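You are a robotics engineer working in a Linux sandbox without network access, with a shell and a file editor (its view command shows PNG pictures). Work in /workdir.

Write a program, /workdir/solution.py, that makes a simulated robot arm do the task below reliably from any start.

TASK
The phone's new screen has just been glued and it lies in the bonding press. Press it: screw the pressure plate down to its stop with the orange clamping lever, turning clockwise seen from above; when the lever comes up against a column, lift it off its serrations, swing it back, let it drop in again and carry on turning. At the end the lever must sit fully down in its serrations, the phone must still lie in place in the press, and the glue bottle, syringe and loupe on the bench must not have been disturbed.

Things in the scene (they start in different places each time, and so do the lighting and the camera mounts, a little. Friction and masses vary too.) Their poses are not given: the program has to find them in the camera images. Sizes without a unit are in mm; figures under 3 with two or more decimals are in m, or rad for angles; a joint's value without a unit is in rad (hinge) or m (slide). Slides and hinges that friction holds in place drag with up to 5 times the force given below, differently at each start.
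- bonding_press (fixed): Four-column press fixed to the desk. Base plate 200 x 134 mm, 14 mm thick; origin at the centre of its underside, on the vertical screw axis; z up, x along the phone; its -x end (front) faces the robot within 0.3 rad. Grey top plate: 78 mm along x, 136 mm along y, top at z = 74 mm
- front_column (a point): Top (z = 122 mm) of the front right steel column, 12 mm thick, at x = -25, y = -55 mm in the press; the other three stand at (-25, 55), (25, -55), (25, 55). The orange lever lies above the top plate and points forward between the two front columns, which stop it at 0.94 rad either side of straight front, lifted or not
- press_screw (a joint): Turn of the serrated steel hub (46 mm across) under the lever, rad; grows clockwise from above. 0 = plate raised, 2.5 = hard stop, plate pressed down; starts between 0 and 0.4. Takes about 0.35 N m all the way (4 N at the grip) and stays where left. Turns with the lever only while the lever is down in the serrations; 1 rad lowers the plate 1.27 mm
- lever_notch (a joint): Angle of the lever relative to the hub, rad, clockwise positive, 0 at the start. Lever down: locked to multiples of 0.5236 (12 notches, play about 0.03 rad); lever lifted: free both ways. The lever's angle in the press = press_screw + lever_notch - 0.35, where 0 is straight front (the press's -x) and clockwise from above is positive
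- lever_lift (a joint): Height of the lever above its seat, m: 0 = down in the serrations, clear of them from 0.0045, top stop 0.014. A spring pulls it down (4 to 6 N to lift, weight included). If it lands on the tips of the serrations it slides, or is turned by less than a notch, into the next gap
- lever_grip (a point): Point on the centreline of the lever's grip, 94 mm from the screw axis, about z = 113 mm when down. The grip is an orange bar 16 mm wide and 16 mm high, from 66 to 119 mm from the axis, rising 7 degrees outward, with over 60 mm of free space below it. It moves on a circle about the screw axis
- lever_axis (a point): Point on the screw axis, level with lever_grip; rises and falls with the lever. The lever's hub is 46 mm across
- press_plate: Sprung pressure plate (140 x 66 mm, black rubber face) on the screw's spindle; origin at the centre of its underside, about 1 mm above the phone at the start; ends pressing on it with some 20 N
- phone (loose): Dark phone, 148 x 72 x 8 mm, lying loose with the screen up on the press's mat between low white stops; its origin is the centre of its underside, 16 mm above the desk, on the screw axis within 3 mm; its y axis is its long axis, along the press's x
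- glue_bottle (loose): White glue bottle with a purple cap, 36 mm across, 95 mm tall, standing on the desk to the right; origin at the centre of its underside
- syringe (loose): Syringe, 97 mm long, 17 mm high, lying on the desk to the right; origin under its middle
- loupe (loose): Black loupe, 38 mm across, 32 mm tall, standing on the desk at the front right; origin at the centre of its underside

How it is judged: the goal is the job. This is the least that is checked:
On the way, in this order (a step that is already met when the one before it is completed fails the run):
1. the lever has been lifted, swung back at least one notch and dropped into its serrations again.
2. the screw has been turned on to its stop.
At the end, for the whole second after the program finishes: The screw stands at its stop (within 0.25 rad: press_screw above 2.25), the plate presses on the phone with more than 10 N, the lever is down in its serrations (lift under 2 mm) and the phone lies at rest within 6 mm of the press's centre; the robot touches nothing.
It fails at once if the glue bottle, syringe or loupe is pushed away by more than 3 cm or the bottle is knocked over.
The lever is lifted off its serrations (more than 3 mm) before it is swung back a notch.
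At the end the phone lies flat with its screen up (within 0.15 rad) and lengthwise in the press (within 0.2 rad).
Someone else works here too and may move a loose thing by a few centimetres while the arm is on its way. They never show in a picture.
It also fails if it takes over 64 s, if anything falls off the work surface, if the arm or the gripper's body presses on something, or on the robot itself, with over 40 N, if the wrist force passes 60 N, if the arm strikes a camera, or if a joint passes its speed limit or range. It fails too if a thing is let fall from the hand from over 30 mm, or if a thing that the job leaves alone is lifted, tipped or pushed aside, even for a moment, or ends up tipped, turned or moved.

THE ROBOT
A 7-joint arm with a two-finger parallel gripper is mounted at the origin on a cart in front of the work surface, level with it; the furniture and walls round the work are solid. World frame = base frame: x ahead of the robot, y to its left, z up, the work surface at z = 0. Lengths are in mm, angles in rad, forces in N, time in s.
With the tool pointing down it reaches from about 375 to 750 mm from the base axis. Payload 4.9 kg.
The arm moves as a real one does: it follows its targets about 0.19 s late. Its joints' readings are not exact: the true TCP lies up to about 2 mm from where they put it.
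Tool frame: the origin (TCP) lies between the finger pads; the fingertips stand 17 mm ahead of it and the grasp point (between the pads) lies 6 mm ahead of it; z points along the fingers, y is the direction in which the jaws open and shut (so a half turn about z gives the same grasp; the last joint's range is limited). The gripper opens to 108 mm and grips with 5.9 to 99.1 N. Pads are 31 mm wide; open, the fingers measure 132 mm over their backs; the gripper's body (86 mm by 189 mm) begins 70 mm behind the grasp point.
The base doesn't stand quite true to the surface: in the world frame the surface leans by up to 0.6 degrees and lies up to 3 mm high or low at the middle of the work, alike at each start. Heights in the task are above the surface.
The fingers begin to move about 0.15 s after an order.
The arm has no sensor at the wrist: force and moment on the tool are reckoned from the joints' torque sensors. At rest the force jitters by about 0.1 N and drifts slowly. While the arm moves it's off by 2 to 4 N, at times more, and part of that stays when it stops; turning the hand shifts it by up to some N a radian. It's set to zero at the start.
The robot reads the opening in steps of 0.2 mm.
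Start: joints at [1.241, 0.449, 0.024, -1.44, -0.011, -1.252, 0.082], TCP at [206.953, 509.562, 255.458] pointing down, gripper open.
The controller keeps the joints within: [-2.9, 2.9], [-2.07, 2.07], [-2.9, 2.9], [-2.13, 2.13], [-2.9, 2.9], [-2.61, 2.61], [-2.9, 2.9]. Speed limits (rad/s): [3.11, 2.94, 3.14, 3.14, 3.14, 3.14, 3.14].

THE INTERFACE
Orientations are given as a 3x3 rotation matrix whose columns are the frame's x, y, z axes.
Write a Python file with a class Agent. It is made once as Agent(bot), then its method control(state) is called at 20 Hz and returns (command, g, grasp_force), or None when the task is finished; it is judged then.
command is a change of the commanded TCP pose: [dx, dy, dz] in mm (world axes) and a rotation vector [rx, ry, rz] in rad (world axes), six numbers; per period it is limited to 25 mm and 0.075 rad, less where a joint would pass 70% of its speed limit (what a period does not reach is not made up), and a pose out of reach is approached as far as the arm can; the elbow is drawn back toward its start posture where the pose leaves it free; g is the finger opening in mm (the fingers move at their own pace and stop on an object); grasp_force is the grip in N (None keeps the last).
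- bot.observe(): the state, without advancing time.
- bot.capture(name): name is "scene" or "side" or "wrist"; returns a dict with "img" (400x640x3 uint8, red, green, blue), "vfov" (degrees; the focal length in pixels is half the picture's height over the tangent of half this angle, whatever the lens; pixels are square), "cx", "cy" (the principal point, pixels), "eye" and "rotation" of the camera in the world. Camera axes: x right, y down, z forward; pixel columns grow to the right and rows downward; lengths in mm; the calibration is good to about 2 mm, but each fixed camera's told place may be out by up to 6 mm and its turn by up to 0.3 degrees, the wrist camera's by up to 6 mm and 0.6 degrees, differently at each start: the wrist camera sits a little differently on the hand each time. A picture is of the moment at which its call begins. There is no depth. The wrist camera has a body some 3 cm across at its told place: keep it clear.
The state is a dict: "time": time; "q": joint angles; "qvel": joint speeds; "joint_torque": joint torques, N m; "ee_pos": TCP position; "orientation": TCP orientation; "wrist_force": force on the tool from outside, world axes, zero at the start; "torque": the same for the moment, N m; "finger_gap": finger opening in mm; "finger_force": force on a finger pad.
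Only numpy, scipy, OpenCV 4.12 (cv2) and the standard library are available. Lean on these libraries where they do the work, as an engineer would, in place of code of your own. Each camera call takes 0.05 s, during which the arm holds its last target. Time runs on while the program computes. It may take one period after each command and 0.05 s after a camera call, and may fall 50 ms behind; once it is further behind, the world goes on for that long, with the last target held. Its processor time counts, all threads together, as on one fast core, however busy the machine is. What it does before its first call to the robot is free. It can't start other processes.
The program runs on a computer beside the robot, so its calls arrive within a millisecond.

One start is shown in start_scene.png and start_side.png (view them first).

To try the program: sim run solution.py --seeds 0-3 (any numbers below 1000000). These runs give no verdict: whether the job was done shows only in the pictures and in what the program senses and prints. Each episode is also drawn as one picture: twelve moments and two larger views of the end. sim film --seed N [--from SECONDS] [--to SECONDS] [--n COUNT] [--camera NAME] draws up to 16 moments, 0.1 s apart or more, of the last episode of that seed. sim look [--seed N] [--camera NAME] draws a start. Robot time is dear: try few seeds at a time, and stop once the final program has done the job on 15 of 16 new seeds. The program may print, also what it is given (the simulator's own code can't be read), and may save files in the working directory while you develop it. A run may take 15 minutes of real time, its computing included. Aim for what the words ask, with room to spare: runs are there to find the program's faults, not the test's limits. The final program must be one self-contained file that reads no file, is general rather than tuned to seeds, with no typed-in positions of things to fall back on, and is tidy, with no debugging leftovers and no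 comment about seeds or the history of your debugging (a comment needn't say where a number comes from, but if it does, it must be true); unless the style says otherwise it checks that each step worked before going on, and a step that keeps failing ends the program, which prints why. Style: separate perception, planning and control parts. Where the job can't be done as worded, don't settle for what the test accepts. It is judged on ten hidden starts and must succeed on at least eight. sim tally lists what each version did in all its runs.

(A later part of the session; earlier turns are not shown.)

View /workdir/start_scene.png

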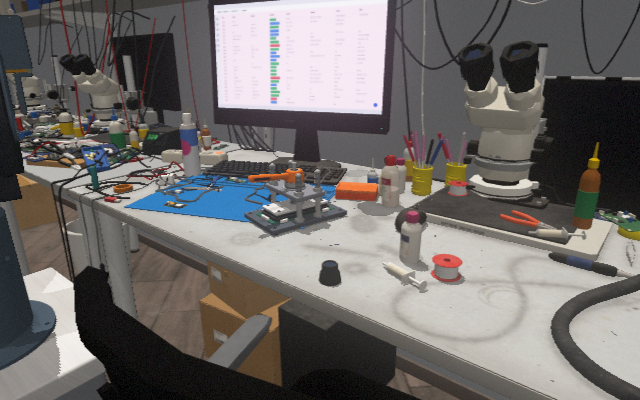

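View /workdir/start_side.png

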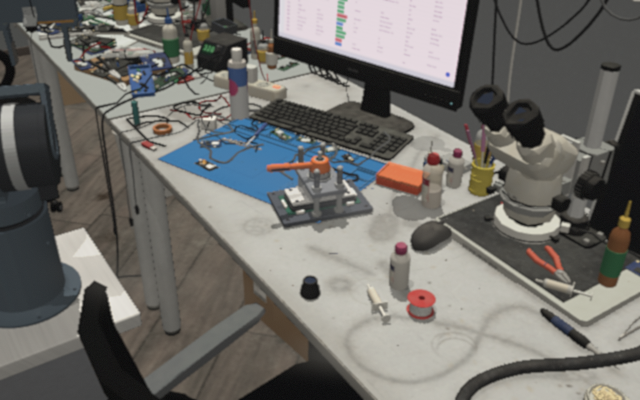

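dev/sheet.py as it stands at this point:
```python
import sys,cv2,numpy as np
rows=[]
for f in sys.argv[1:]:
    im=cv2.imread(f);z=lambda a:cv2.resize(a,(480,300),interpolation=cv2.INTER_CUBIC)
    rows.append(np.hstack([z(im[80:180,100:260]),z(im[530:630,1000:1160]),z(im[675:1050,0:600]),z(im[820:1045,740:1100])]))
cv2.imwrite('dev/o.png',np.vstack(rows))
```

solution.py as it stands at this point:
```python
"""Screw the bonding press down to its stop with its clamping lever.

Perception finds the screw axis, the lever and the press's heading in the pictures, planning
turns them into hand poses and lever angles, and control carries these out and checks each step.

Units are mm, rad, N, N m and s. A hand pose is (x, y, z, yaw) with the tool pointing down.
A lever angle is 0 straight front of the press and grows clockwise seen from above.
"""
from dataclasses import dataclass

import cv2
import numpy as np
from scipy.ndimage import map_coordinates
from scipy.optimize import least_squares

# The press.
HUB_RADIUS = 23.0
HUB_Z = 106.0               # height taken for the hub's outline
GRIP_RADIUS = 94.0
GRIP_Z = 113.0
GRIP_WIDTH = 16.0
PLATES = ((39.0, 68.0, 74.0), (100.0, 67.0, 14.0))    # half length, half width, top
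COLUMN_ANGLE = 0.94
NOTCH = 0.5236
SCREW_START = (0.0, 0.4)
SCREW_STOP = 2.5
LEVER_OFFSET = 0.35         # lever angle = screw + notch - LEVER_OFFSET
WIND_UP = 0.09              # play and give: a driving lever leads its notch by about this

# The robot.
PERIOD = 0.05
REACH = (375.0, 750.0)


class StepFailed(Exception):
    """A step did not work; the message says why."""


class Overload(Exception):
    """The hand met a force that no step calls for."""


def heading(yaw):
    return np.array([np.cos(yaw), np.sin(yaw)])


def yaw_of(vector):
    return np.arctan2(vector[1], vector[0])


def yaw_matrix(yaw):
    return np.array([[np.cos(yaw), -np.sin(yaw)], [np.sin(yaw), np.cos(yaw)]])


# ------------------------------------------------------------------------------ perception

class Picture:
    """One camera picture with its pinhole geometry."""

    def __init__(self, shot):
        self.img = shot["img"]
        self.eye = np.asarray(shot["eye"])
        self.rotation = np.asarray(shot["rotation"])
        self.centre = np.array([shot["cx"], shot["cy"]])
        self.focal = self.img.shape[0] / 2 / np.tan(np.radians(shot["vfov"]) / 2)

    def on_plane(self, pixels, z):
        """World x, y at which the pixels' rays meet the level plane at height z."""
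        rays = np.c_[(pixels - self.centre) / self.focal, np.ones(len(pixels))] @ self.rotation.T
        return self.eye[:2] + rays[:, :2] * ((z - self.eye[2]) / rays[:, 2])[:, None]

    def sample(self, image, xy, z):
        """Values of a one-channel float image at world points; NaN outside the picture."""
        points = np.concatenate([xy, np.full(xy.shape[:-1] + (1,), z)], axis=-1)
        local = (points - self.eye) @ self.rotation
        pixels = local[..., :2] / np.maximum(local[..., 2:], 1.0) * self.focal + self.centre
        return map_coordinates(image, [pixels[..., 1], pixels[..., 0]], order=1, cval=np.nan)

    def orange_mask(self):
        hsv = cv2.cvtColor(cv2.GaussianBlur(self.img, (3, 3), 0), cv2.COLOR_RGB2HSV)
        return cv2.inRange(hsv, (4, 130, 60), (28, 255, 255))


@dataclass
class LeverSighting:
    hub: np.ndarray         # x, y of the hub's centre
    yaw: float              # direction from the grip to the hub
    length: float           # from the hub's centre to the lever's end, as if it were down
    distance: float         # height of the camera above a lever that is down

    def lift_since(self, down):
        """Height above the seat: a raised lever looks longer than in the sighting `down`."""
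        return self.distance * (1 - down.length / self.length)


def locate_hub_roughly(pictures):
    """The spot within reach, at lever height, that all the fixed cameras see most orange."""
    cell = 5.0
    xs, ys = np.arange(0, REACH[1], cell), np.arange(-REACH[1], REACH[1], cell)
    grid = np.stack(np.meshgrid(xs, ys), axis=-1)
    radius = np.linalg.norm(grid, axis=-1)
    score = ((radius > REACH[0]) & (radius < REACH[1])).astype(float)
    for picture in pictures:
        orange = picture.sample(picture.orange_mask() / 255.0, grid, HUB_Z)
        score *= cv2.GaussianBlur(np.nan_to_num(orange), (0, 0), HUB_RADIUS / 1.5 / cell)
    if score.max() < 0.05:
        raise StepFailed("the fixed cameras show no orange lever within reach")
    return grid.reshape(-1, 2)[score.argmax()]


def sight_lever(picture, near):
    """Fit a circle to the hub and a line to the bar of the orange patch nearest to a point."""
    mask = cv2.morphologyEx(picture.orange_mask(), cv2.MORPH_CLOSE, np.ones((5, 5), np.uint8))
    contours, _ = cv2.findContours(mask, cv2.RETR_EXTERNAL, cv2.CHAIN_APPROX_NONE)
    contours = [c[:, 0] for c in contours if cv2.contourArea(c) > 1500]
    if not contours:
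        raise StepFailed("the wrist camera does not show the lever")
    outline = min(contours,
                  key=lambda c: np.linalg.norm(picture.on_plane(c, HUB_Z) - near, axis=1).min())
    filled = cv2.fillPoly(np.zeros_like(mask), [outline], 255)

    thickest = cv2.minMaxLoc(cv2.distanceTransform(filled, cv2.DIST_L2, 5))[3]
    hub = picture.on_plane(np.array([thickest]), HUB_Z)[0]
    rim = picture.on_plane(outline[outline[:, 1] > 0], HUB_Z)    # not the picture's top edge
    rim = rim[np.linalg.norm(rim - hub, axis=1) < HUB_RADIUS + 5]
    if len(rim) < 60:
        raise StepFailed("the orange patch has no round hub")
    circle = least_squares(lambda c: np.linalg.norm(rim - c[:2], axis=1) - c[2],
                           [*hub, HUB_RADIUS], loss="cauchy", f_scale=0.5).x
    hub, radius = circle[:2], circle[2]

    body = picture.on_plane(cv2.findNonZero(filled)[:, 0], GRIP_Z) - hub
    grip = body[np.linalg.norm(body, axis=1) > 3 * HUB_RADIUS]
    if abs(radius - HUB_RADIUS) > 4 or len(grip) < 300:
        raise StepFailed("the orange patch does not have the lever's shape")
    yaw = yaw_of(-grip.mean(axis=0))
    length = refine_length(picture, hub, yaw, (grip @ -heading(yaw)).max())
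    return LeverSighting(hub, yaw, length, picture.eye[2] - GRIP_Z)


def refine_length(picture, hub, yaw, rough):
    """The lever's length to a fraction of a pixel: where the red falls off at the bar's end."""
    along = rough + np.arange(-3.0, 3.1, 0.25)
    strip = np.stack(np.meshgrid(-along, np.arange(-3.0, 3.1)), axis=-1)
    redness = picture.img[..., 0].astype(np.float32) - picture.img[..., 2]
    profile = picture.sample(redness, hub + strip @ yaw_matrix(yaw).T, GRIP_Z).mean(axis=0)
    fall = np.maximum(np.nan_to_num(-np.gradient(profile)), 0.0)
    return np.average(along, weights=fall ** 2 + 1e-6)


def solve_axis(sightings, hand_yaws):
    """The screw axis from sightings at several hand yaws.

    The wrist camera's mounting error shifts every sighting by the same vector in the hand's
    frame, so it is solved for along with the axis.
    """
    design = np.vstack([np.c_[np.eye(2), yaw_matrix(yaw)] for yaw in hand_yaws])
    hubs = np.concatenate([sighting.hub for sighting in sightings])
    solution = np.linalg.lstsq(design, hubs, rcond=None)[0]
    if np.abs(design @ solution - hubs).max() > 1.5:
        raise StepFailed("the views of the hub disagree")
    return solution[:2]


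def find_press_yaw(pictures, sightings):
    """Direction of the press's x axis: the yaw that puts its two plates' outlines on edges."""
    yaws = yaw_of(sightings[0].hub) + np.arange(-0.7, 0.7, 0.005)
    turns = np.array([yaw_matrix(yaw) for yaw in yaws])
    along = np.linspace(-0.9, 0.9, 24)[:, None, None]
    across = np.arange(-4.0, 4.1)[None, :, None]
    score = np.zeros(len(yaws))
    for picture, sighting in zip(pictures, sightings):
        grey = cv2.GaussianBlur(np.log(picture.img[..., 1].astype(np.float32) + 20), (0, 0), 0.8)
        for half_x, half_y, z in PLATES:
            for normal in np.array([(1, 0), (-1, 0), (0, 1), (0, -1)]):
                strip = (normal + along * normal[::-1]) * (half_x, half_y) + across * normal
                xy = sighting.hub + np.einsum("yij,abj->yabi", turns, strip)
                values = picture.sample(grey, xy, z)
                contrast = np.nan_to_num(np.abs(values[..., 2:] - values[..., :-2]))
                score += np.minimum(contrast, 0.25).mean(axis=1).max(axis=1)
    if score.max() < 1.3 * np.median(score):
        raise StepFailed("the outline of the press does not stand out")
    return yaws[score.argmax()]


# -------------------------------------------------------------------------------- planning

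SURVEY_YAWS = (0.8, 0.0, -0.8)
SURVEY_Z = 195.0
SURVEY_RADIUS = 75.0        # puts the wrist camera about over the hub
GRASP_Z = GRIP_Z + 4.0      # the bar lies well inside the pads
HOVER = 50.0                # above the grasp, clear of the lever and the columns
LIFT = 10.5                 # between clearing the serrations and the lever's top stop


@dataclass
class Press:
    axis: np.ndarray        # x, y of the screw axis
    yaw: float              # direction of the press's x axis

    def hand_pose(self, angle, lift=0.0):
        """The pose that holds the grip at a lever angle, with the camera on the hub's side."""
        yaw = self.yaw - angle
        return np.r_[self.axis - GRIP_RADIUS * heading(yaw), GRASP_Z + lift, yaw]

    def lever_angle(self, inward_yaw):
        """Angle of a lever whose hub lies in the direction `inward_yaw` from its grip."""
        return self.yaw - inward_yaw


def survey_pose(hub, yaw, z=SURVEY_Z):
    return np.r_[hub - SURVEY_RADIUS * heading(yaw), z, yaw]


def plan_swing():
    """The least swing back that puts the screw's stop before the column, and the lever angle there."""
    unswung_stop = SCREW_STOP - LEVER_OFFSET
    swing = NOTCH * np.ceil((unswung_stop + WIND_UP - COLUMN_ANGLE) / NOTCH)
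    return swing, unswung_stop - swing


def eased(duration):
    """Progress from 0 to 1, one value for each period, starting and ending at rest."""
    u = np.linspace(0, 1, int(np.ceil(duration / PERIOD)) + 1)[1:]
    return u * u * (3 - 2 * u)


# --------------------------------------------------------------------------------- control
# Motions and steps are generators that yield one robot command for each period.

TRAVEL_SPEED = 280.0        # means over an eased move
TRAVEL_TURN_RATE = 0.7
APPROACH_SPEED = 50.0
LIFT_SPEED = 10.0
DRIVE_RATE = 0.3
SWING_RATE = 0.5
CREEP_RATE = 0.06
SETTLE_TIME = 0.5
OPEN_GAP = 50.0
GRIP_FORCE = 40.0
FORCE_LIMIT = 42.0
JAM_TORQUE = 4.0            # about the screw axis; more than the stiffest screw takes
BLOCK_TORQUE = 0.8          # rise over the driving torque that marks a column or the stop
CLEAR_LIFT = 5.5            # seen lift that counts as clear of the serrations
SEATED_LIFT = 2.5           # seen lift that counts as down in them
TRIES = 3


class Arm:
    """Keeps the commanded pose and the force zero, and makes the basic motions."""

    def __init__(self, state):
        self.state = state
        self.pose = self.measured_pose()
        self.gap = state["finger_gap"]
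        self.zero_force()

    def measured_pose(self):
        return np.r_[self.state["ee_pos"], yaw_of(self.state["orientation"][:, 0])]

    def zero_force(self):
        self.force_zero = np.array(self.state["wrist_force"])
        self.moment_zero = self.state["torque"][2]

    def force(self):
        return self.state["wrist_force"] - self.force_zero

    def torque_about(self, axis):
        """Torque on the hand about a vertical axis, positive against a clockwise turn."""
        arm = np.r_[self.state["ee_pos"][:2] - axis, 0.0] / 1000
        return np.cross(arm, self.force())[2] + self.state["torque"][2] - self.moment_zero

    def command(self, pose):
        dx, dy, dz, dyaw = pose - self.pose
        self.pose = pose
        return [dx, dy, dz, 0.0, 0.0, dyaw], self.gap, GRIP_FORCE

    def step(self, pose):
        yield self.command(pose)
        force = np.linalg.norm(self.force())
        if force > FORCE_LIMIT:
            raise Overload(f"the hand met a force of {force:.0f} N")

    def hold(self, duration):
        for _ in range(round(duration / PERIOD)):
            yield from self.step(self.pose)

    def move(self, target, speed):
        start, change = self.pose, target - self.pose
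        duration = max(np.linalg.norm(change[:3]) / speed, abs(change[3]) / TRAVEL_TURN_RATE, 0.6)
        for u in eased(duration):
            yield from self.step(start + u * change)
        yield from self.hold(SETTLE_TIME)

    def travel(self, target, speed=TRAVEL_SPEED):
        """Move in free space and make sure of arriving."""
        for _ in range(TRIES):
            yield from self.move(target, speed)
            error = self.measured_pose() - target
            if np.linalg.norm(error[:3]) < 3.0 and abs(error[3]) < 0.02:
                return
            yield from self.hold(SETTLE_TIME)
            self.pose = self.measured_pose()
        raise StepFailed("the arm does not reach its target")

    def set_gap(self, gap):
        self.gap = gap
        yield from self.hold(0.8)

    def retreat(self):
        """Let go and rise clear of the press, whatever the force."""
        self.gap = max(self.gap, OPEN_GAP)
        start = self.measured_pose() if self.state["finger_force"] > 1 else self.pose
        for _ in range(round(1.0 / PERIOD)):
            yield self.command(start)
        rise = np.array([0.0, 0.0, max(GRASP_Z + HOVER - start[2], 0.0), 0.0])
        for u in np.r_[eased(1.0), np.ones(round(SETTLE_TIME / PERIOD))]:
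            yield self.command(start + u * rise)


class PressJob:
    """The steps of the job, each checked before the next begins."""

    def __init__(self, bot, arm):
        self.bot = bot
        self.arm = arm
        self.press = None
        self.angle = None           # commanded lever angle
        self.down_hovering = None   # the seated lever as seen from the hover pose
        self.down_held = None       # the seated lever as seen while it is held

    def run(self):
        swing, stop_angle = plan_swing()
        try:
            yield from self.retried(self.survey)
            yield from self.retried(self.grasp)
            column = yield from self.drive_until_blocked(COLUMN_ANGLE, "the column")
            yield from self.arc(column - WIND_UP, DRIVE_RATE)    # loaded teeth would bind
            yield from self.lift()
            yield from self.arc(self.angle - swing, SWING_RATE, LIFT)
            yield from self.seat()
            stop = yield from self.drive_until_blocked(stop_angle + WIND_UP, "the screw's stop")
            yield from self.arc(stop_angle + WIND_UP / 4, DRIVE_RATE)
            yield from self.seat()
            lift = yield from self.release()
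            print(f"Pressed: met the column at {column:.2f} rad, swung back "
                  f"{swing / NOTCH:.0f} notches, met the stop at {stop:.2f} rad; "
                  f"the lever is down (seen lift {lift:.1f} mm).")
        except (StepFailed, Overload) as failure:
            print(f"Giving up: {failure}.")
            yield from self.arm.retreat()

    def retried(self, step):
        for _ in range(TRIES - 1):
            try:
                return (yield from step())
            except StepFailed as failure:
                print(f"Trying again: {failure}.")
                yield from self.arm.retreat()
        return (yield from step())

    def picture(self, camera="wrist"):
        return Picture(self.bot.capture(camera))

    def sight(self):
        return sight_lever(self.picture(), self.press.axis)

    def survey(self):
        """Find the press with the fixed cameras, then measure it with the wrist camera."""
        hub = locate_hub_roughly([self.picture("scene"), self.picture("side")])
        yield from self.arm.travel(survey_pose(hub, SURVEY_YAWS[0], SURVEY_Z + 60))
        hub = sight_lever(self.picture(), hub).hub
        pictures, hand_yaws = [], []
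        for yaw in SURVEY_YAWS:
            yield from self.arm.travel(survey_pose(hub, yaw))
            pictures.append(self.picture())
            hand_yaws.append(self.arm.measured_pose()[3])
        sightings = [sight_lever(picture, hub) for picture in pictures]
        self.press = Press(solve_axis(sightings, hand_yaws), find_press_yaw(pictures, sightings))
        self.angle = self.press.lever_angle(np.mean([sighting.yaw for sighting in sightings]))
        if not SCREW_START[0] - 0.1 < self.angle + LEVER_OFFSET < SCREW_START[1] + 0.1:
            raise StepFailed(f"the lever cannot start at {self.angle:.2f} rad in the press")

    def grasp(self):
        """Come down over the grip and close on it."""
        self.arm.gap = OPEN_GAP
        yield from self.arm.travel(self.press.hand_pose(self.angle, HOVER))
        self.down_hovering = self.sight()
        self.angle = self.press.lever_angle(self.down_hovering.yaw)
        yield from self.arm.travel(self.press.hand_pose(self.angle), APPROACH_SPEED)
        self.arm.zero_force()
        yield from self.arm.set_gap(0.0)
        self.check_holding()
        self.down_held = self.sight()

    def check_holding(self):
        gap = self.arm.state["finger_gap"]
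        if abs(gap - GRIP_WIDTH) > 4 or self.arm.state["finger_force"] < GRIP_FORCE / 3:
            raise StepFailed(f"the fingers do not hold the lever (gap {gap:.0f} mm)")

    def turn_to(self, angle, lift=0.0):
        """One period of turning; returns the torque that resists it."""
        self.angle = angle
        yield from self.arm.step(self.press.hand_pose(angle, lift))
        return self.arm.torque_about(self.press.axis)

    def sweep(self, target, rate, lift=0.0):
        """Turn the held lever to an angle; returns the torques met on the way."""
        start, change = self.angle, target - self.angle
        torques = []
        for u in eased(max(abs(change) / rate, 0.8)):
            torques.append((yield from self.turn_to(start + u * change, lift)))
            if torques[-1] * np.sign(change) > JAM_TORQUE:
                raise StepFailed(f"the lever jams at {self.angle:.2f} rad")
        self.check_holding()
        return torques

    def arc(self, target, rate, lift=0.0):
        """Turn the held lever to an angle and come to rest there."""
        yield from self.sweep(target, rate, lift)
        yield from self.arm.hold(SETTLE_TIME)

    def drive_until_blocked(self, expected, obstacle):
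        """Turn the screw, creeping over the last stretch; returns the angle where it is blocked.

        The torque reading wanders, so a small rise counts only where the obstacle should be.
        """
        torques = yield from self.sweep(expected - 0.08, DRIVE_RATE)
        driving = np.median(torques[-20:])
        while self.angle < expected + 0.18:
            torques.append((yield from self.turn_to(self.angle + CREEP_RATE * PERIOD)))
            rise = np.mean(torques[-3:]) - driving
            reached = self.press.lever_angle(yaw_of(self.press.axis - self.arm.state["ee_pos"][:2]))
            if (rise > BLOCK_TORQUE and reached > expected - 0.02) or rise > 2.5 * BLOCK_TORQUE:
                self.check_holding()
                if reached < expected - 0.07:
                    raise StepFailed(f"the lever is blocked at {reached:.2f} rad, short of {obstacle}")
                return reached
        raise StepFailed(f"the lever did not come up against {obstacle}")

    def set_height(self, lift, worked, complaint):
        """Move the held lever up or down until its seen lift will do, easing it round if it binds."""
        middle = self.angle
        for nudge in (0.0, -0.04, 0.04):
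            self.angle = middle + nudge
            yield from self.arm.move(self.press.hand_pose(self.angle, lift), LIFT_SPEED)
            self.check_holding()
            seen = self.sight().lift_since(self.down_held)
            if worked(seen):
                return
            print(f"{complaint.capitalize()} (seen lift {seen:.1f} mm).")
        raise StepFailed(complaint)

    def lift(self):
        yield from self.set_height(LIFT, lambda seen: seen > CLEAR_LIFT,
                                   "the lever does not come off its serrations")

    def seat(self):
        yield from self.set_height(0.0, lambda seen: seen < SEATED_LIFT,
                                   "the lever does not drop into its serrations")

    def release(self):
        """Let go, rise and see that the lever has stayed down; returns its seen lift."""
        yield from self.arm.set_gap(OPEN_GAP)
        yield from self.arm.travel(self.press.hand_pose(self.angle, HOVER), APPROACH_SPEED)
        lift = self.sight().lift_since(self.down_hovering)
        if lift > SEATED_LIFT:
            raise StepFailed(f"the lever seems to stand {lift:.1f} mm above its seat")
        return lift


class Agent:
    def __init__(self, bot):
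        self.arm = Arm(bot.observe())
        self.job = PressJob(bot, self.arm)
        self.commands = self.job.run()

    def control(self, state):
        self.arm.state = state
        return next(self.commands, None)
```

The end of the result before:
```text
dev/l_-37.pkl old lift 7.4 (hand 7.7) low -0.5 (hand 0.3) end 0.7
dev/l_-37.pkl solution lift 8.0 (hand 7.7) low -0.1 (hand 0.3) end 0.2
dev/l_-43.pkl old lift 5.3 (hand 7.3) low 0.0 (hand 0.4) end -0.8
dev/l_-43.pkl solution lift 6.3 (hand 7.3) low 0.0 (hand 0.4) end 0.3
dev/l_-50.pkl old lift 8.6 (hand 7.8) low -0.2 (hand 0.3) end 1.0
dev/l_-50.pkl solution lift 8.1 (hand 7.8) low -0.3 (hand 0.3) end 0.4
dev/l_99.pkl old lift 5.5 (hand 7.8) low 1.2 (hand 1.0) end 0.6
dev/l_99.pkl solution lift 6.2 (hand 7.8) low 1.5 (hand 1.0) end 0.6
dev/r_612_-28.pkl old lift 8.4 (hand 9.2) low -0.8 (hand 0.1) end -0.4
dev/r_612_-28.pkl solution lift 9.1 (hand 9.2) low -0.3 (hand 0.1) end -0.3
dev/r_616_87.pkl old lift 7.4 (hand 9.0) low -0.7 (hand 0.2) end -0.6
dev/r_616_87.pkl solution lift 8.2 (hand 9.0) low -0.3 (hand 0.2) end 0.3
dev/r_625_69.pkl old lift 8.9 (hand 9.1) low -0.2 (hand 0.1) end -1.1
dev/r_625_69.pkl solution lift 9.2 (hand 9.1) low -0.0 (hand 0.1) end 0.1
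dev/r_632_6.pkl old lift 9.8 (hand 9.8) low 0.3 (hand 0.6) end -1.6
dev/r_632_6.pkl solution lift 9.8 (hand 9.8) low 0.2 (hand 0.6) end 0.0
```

```bash
cd /workdir; sed -i 's/SEATED_LIFT = 2.5 /SEATED_LIFT = 2.0 /' solution.py
sed 's/self.angle - swing, SWING_RATE/self.angle - swing + NOTCH \/ 2, SWING_RATE/' solution.py > dev/fault.py; sim run dev/fault.py --seeds 8; awk 'length>104' solution.py
```

```text
seed 8: ran (31.8 s, 0.15 s of it while the program computed)
  peaks (forces smoothed over 0.04 s; joint_speed as a share of its limit): {'wrist_N': 16.51, 'joint_speed': 0.34}
  printed:
    The lever does not drop into its serrations (seen lift 3.8 mm).
    The lever does not drop into its serrations (seen lift 3.9 mm).
    The lever does not drop into its serrations (seen lift 3.7 mm).
    Giving up: the lever does not drop into its serrations.
seed 8 drawn, picture: /workdir/pics/film_25_8.png
1 run
```

```bash
cd /workdir; sim run solution.py --seeds 200-207 | grep -v -e drawn -e printed; python3 dev/sheet.py pics/film_*_20[0-7].png
```

View /workdir/dev/o.png

```text
seed 200: ran (39.06 s, 0.16 s of it while the program computed)
  peaks (forces smoothed over 0.04 s; joint_speed as a share of its limit): {'wrist_N': 13.22, 'joint_speed': 0.34}
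    Pressed: met the column at 0.95 rad, swung back 3 notches, met the stop at 0.72 rad; the lever is down (seen lift 0.4 mm).
seed 201: ran (37.59 s, 0.14 s of it while the program computed)
  peaks (forces smoothed over 0.04 s; joint_speed as a share of its limit): {'wrist_N': 14.25, 'joint_speed': 0.34}
    Pressed: met the column at 0.93 rad, swung back 3 notches, met the stop at 0.71 rad; the lever is down (seen lift 0.4 mm).
seed 202: ran (38.74 s, 0.09 s of it while the program computed)
  peaks (forces smoothed over 0.04 s; joint_speed as a share of its limit): {'wrist_N': 12.89, 'joint_speed': 0.34}
    Pressed: met the column at 0.93 rad, swung back 3 notches, met the stop at 0.70 rad; the lever is down (seen lift 0.5 mm).
seed 203: ran (37.25 s, 0.15 s of it while the program computed)
  peaks (forces smoothed over 0.04 s; joint_speed as a share of its limit): {'wrist_N': 13.79, 'joint_speed': 0.34}
    Pressed: met the column at 0.93 rad, swung back 3 notches, met the stop at 0.68 rad; the lever is down (seen lift -0.2 mm).
seed 204: ran (37.09 s, 0.09 s of it while the program computed)
  peaks (forces smoothed over 0.04 s; joint_speed as a share of its limit): {'wrist_N': 13.9, 'joint_speed': 0.33}
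    Pressed: met the column at 0.94 rad, swung back 3 notches, met the stop at 0.71 rad; the lever is down (seen lift -0.2 mm).
seed 205: ran (38.76 s, 0.16 s of it while the program computed)
  peaks (forces smoothed over 0.04 s; joint_speed as a share of its limit): {'wrist_N': 13.67, 'joint_speed': 0.34}
    Pressed: met the column at 0.94 rad, swung back 3 notches, met the stop at 0.72 rad; the lever is down (seen lift -0.3 mm).
seed 206: ran (38.72 s, 0.22 s of it while the program computed)
  peaks (forces smoothed over 0.04 s; joint_speed as a share of its limit): {'wrist_N': 13.97, 'joint_speed': 0.34}
    Pressed: met the column at 0.95 rad, swung back 3 notches, met the stop at 0.73 rad; the lever is down (seen lift 0.5 mm).
seed 207: ran (38.17 s, 0.27 s of it while the program computed)
  peaks (forces smoothed over 0.04 s; joint_speed as a share of its limit): {'wrist_N': 13.86, 'joint_speed': 0.34}
    Pressed: met the column at 0.94 rad, swung back 3 notches, met the stop at 0.71 rad; the lever is down (seen lift -0.1 mm).
8 run
```

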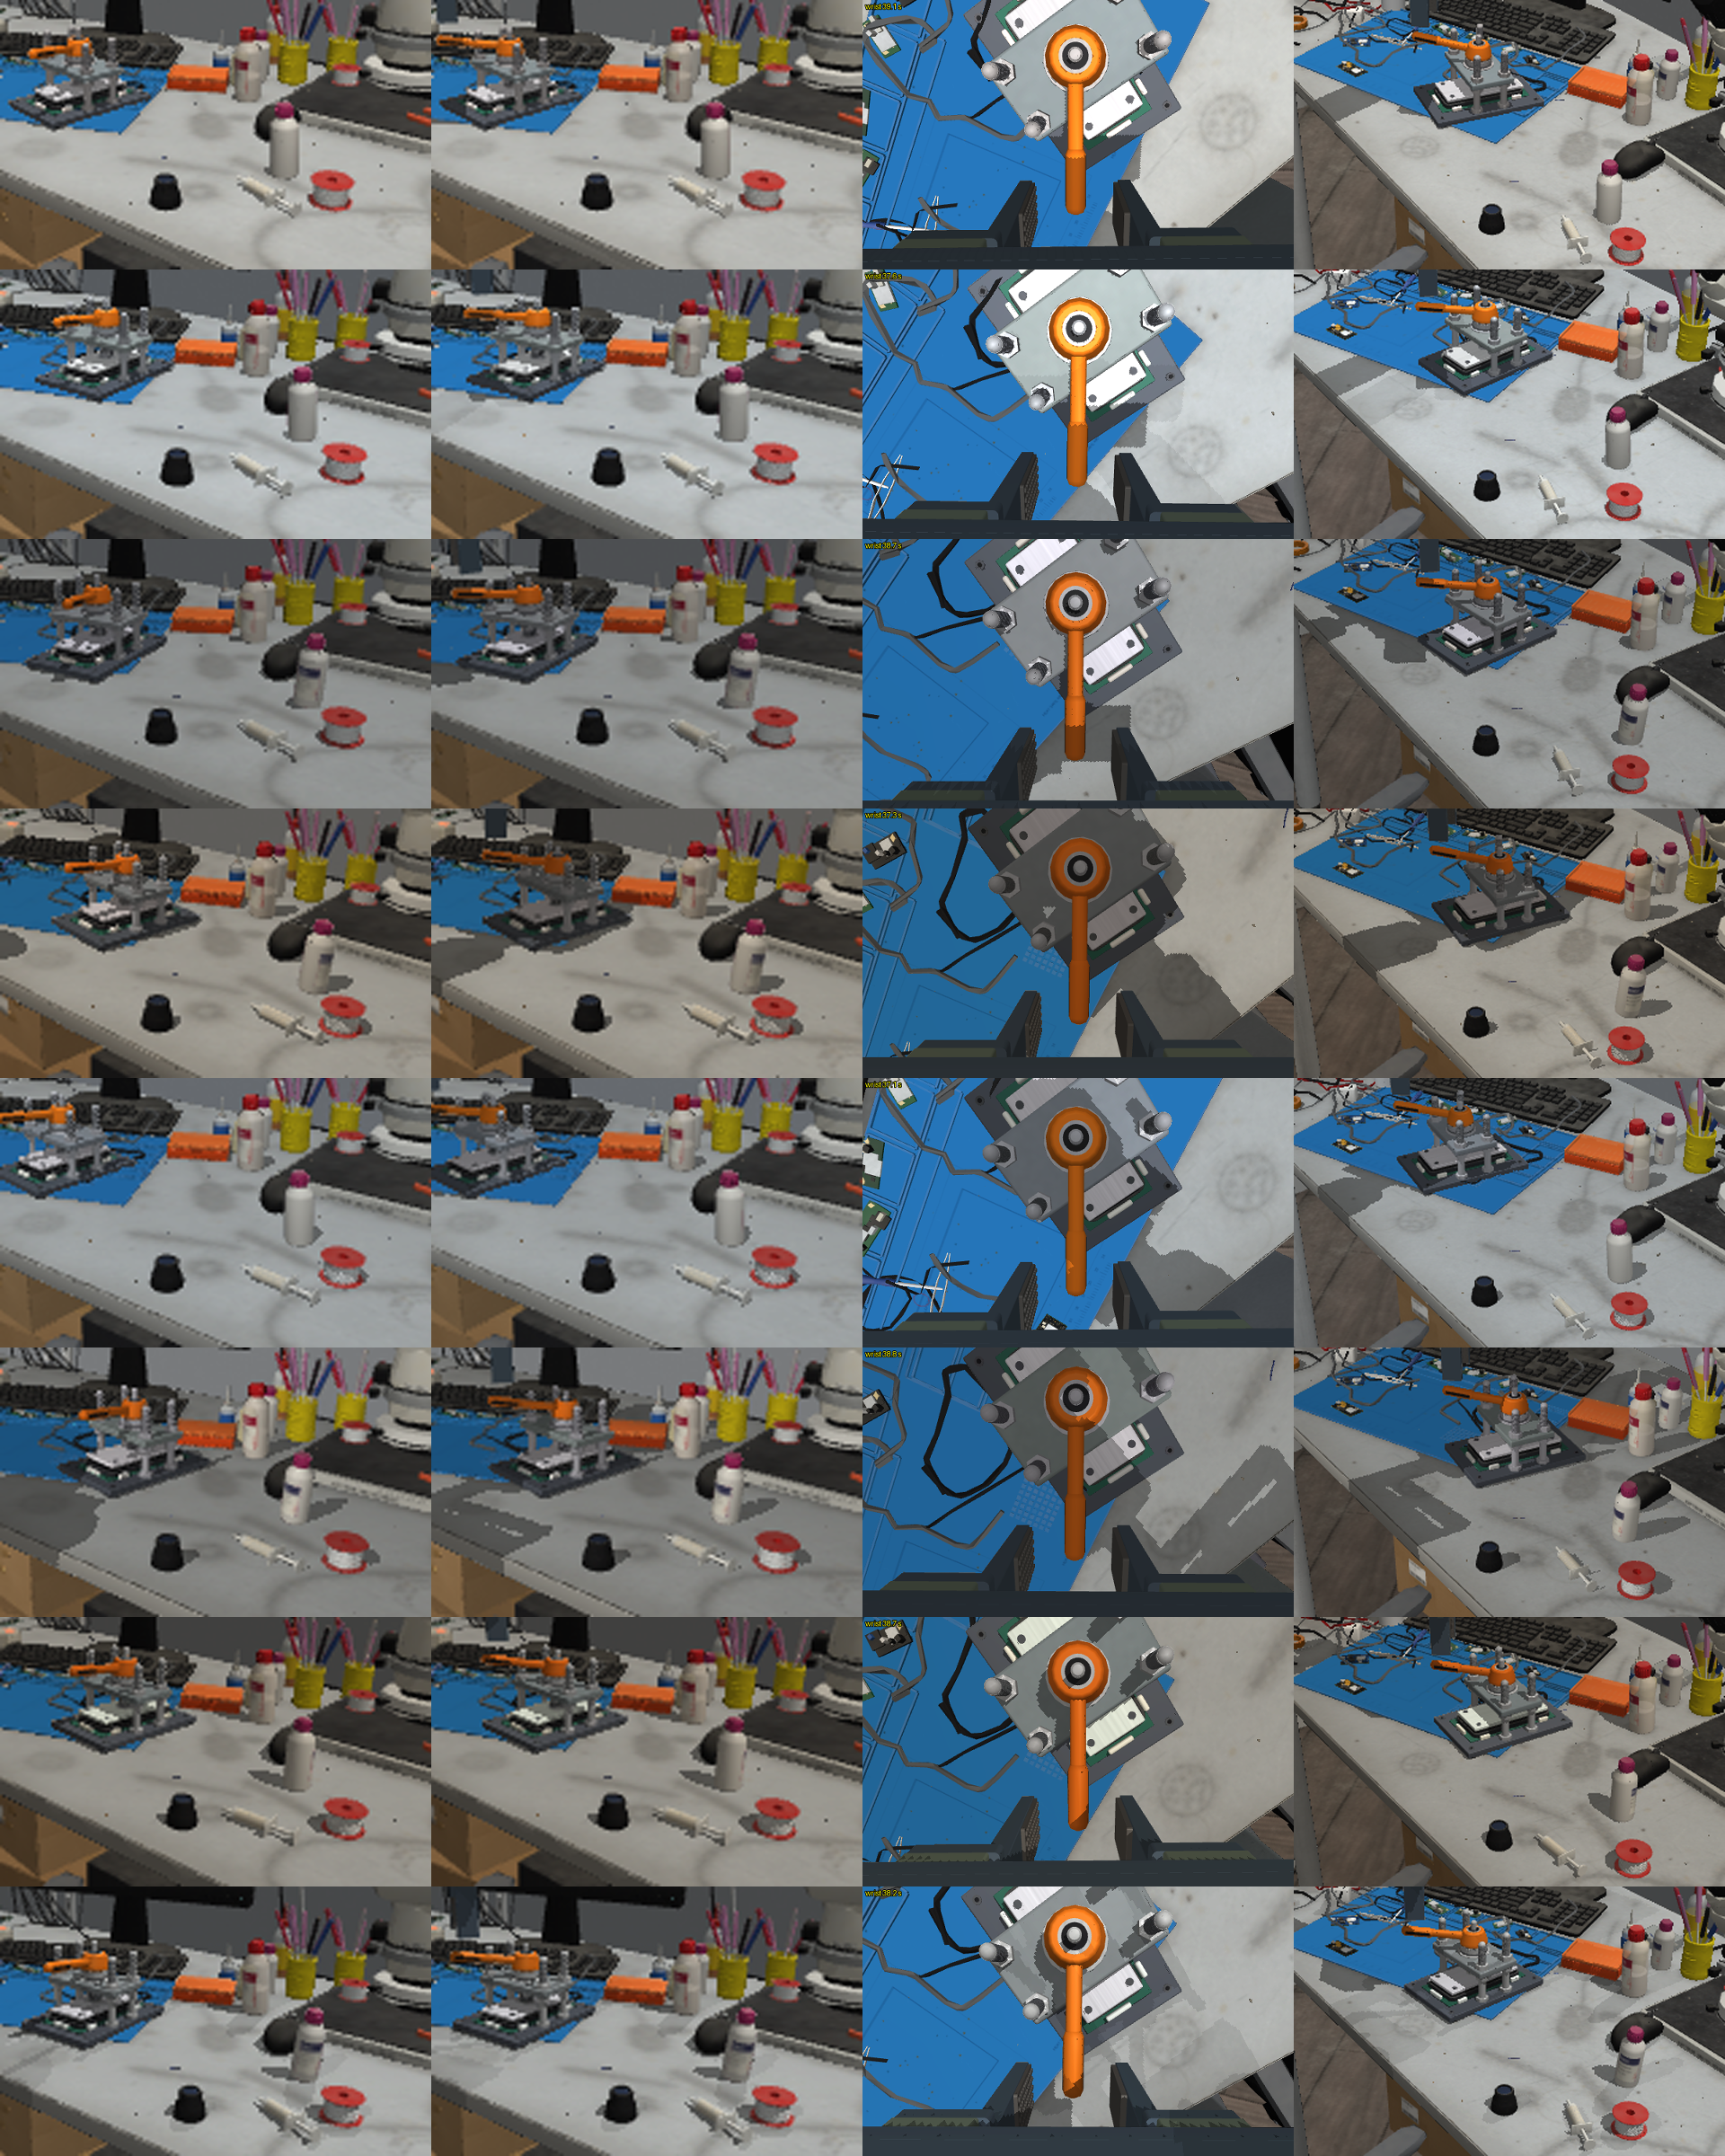

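```bash
cd /workdir; sim run solution.py --seeds 208-215 | grep -v -e drawn -e printed; python3 dev/sheet.py pics/film_*_20[89].png pics/film_*_21?.png; sim tally
```

View /workdir/dev/o.png

```text
seed 208: ran (38.9 s, 0.2 s of it while the program computed)
  peaks (forces smoothed over 0.04 s; joint_speed as a share of its limit): {'wrist_N': 14.44, 'joint_speed': 0.33}
    Pressed: met the column at 0.93 rad, swung back 3 notches, met the stop at 0.71 rad; the lever is down (seen lift -0.3 mm).
seed 209: ran (38.97 s, 0.17 s of it while the program computed)
  peaks (forces smoothed over 0.04 s; joint_speed as a share of its limit): {'wrist_N': 12.3, 'joint_speed': 0.34}
    Pressed: met the column at 0.94 rad, swung back 3 notches, met the stop at 0.72 rad; the lever is down (seen lift -0.0 mm).
seed 210: ran (38.02 s, 0.22 s of it while the program computed)
  peaks (forces smoothed over 0.04 s; joint_speed as a share of its limit): {'wrist_N': 13.2, 'joint_speed': 0.34}
    Pressed: met the column at 0.95 rad, swung back 3 notches, met the stop at 0.72 rad; the lever is down (seen lift 0.3 mm).
seed 211: ran (38.76 s, 0.26 s of it while the program computed)
  peaks (forces smoothed over 0.04 s; joint_speed as a share of its limit): {'wrist_N': 12.91, 'joint_speed': 0.34}
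    Pressed: met the column at 0.93 rad, swung back 3 notches, met the stop at 0.68 rad; the lever is down (seen lift 0.0 mm).
seed 212: ran (39.15 s, 0.2 s of it while the program computed)
  peaks (forces smoothed over 0.04 s; joint_speed as a share of its limit): {'wrist_N': 12.74, 'joint_speed': 0.34}
    Pressed: met the column at 0.94 rad, swung back 3 notches, met the stop at 0.70 rad; the lever is down (seen lift -0.3 mm).
seed 213: ran (38.58 s, 0.17 s of it while the program computed)
  peaks (forces smoothed over 0.04 s; joint_speed as a share of its limit): {'wrist_N': 12.97, 'joint_speed': 0.34}
    Pressed: met the column at 0.93 rad, swung back 3 notches, met the stop at 0.71 rad; the lever is down (seen lift 0.3 mm).
seed 214: ran (38.64 s, 0.19 s of it while the program computed)
  peaks (forces smoothed over 0.04 s; joint_speed as a share of its limit): {'wrist_N': 13.94, 'joint_speed': 0.34}
    Pressed: met the column at 0.93 rad, swung back 3 notches, met the stop at 0.70 rad; the lever is down (seen lift 0.5 mm).
seed 215: ran (38.28 s, 0.18 s of it while the program computed)
  peaks (forces smoothed over 0.04 s; joint_speed as a share of its limit): {'wrist_N': 13.99, 'joint_speed': 0.34}
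    Pressed: met the column at 0.94 rad, swung back 3 notches, met the stop at 0.71 rad; the lever is down (seen lift -1.1 mm).
8 run
version 1, dev/p0.py: 4 runs, on seeds 0-3; peak wrist force 0 N, highest fall 0 mm, largest shift of a thing to be left alone 1 mm
version 2, dev/p1.py: 4 runs, on seeds 0-3; peak wrist force 1 N, highest fall 0 mm, largest shift of a thing to be left alone 1 mm
version 3, dev/p2.py: 2 runs, on seeds 0-1; peak wrist force 25 N, highest fall 0 mm, largest shift of a thing to be left alone 1 mm
version 4, dev/p2.py: 2 runs, on seeds 2-3; peak wrist force 16 N, highest fall 0 mm, largest shift of a thing to be left alone 1 mm
version 5, dev/logged.py: 4 runs, on seeds 4-7; peak wrist force 14 N, highest fall 0 mm, largest shift of a thing to be left alone 1 mm
version 6, solution.py: 8 runs, on seeds 100-107; peak wrist force 14 N, highest fall 0 mm, largest shift of a thing to be left alone 1 mm
version 7, dev/fault.py: 1 runs, on seeds 8; peak wrist force 16 N, highest fall 0 mm, largest shift of a thing to be left alone 0 mm
version 8, solution.py as it stands: 16 runs, on seeds 200-215; peak wrist force 14 N, highest fall 0 mm, largest shift of a thing to be left alone 1 mm
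```

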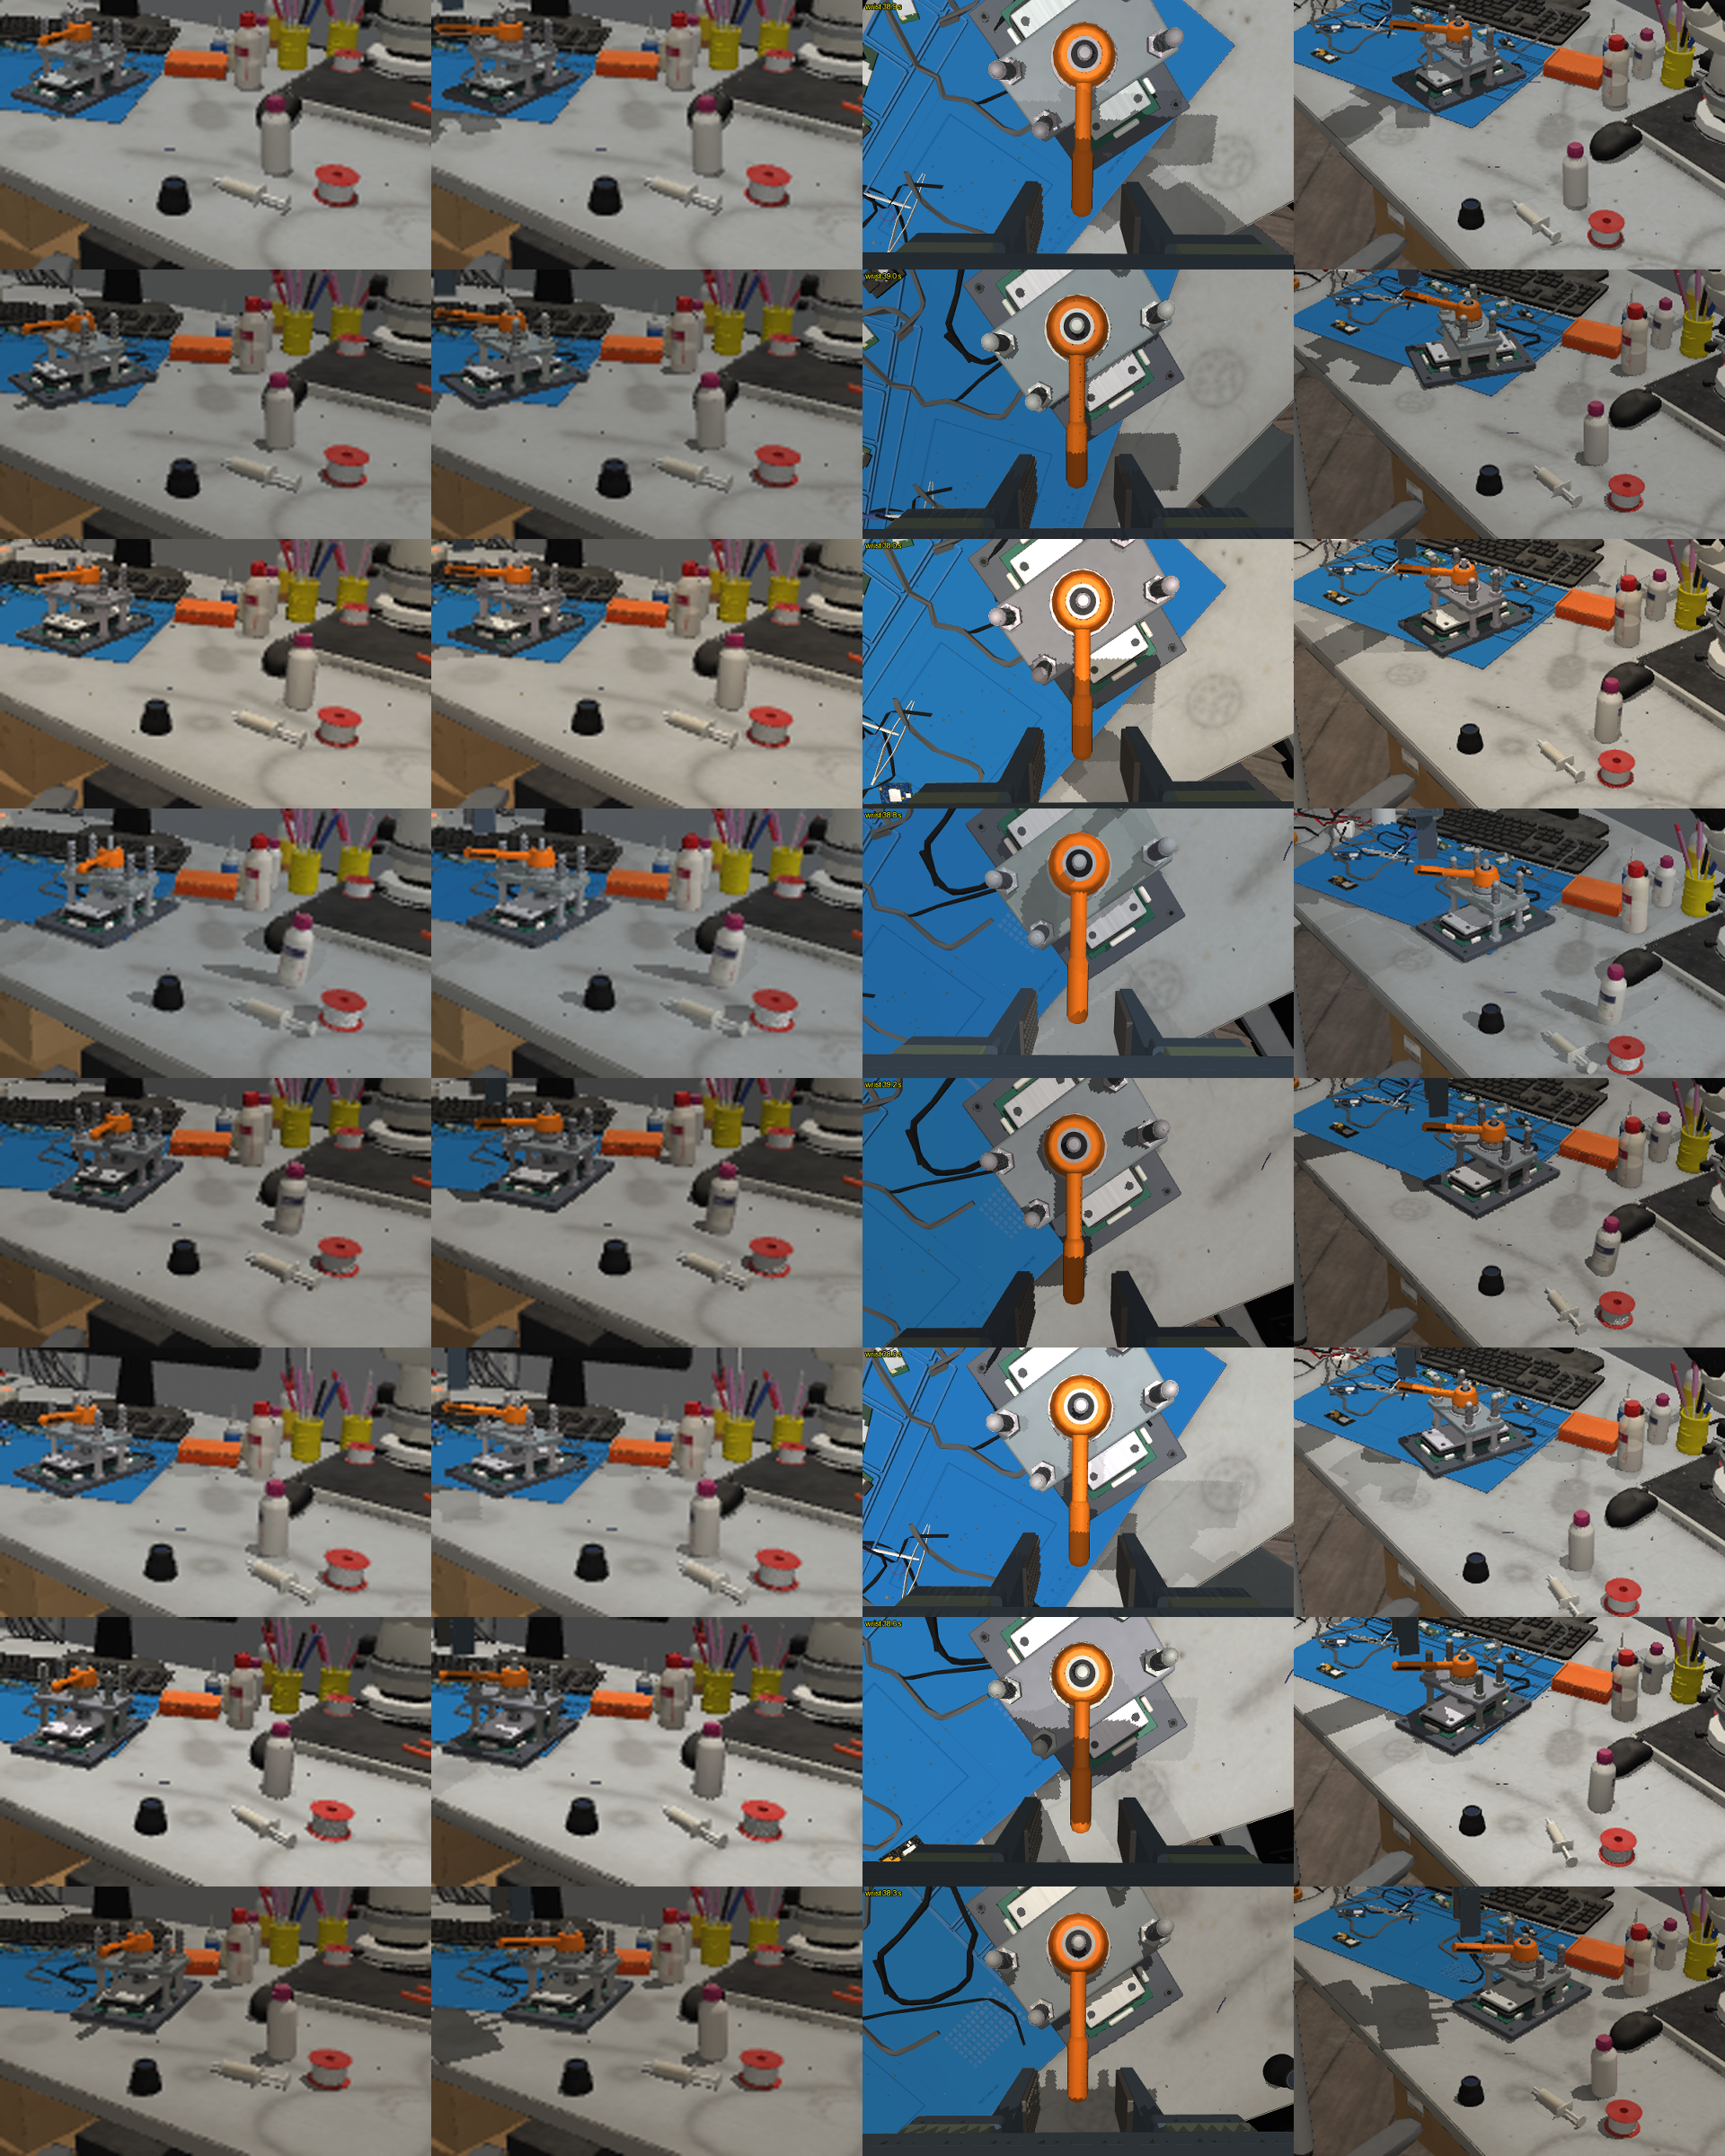

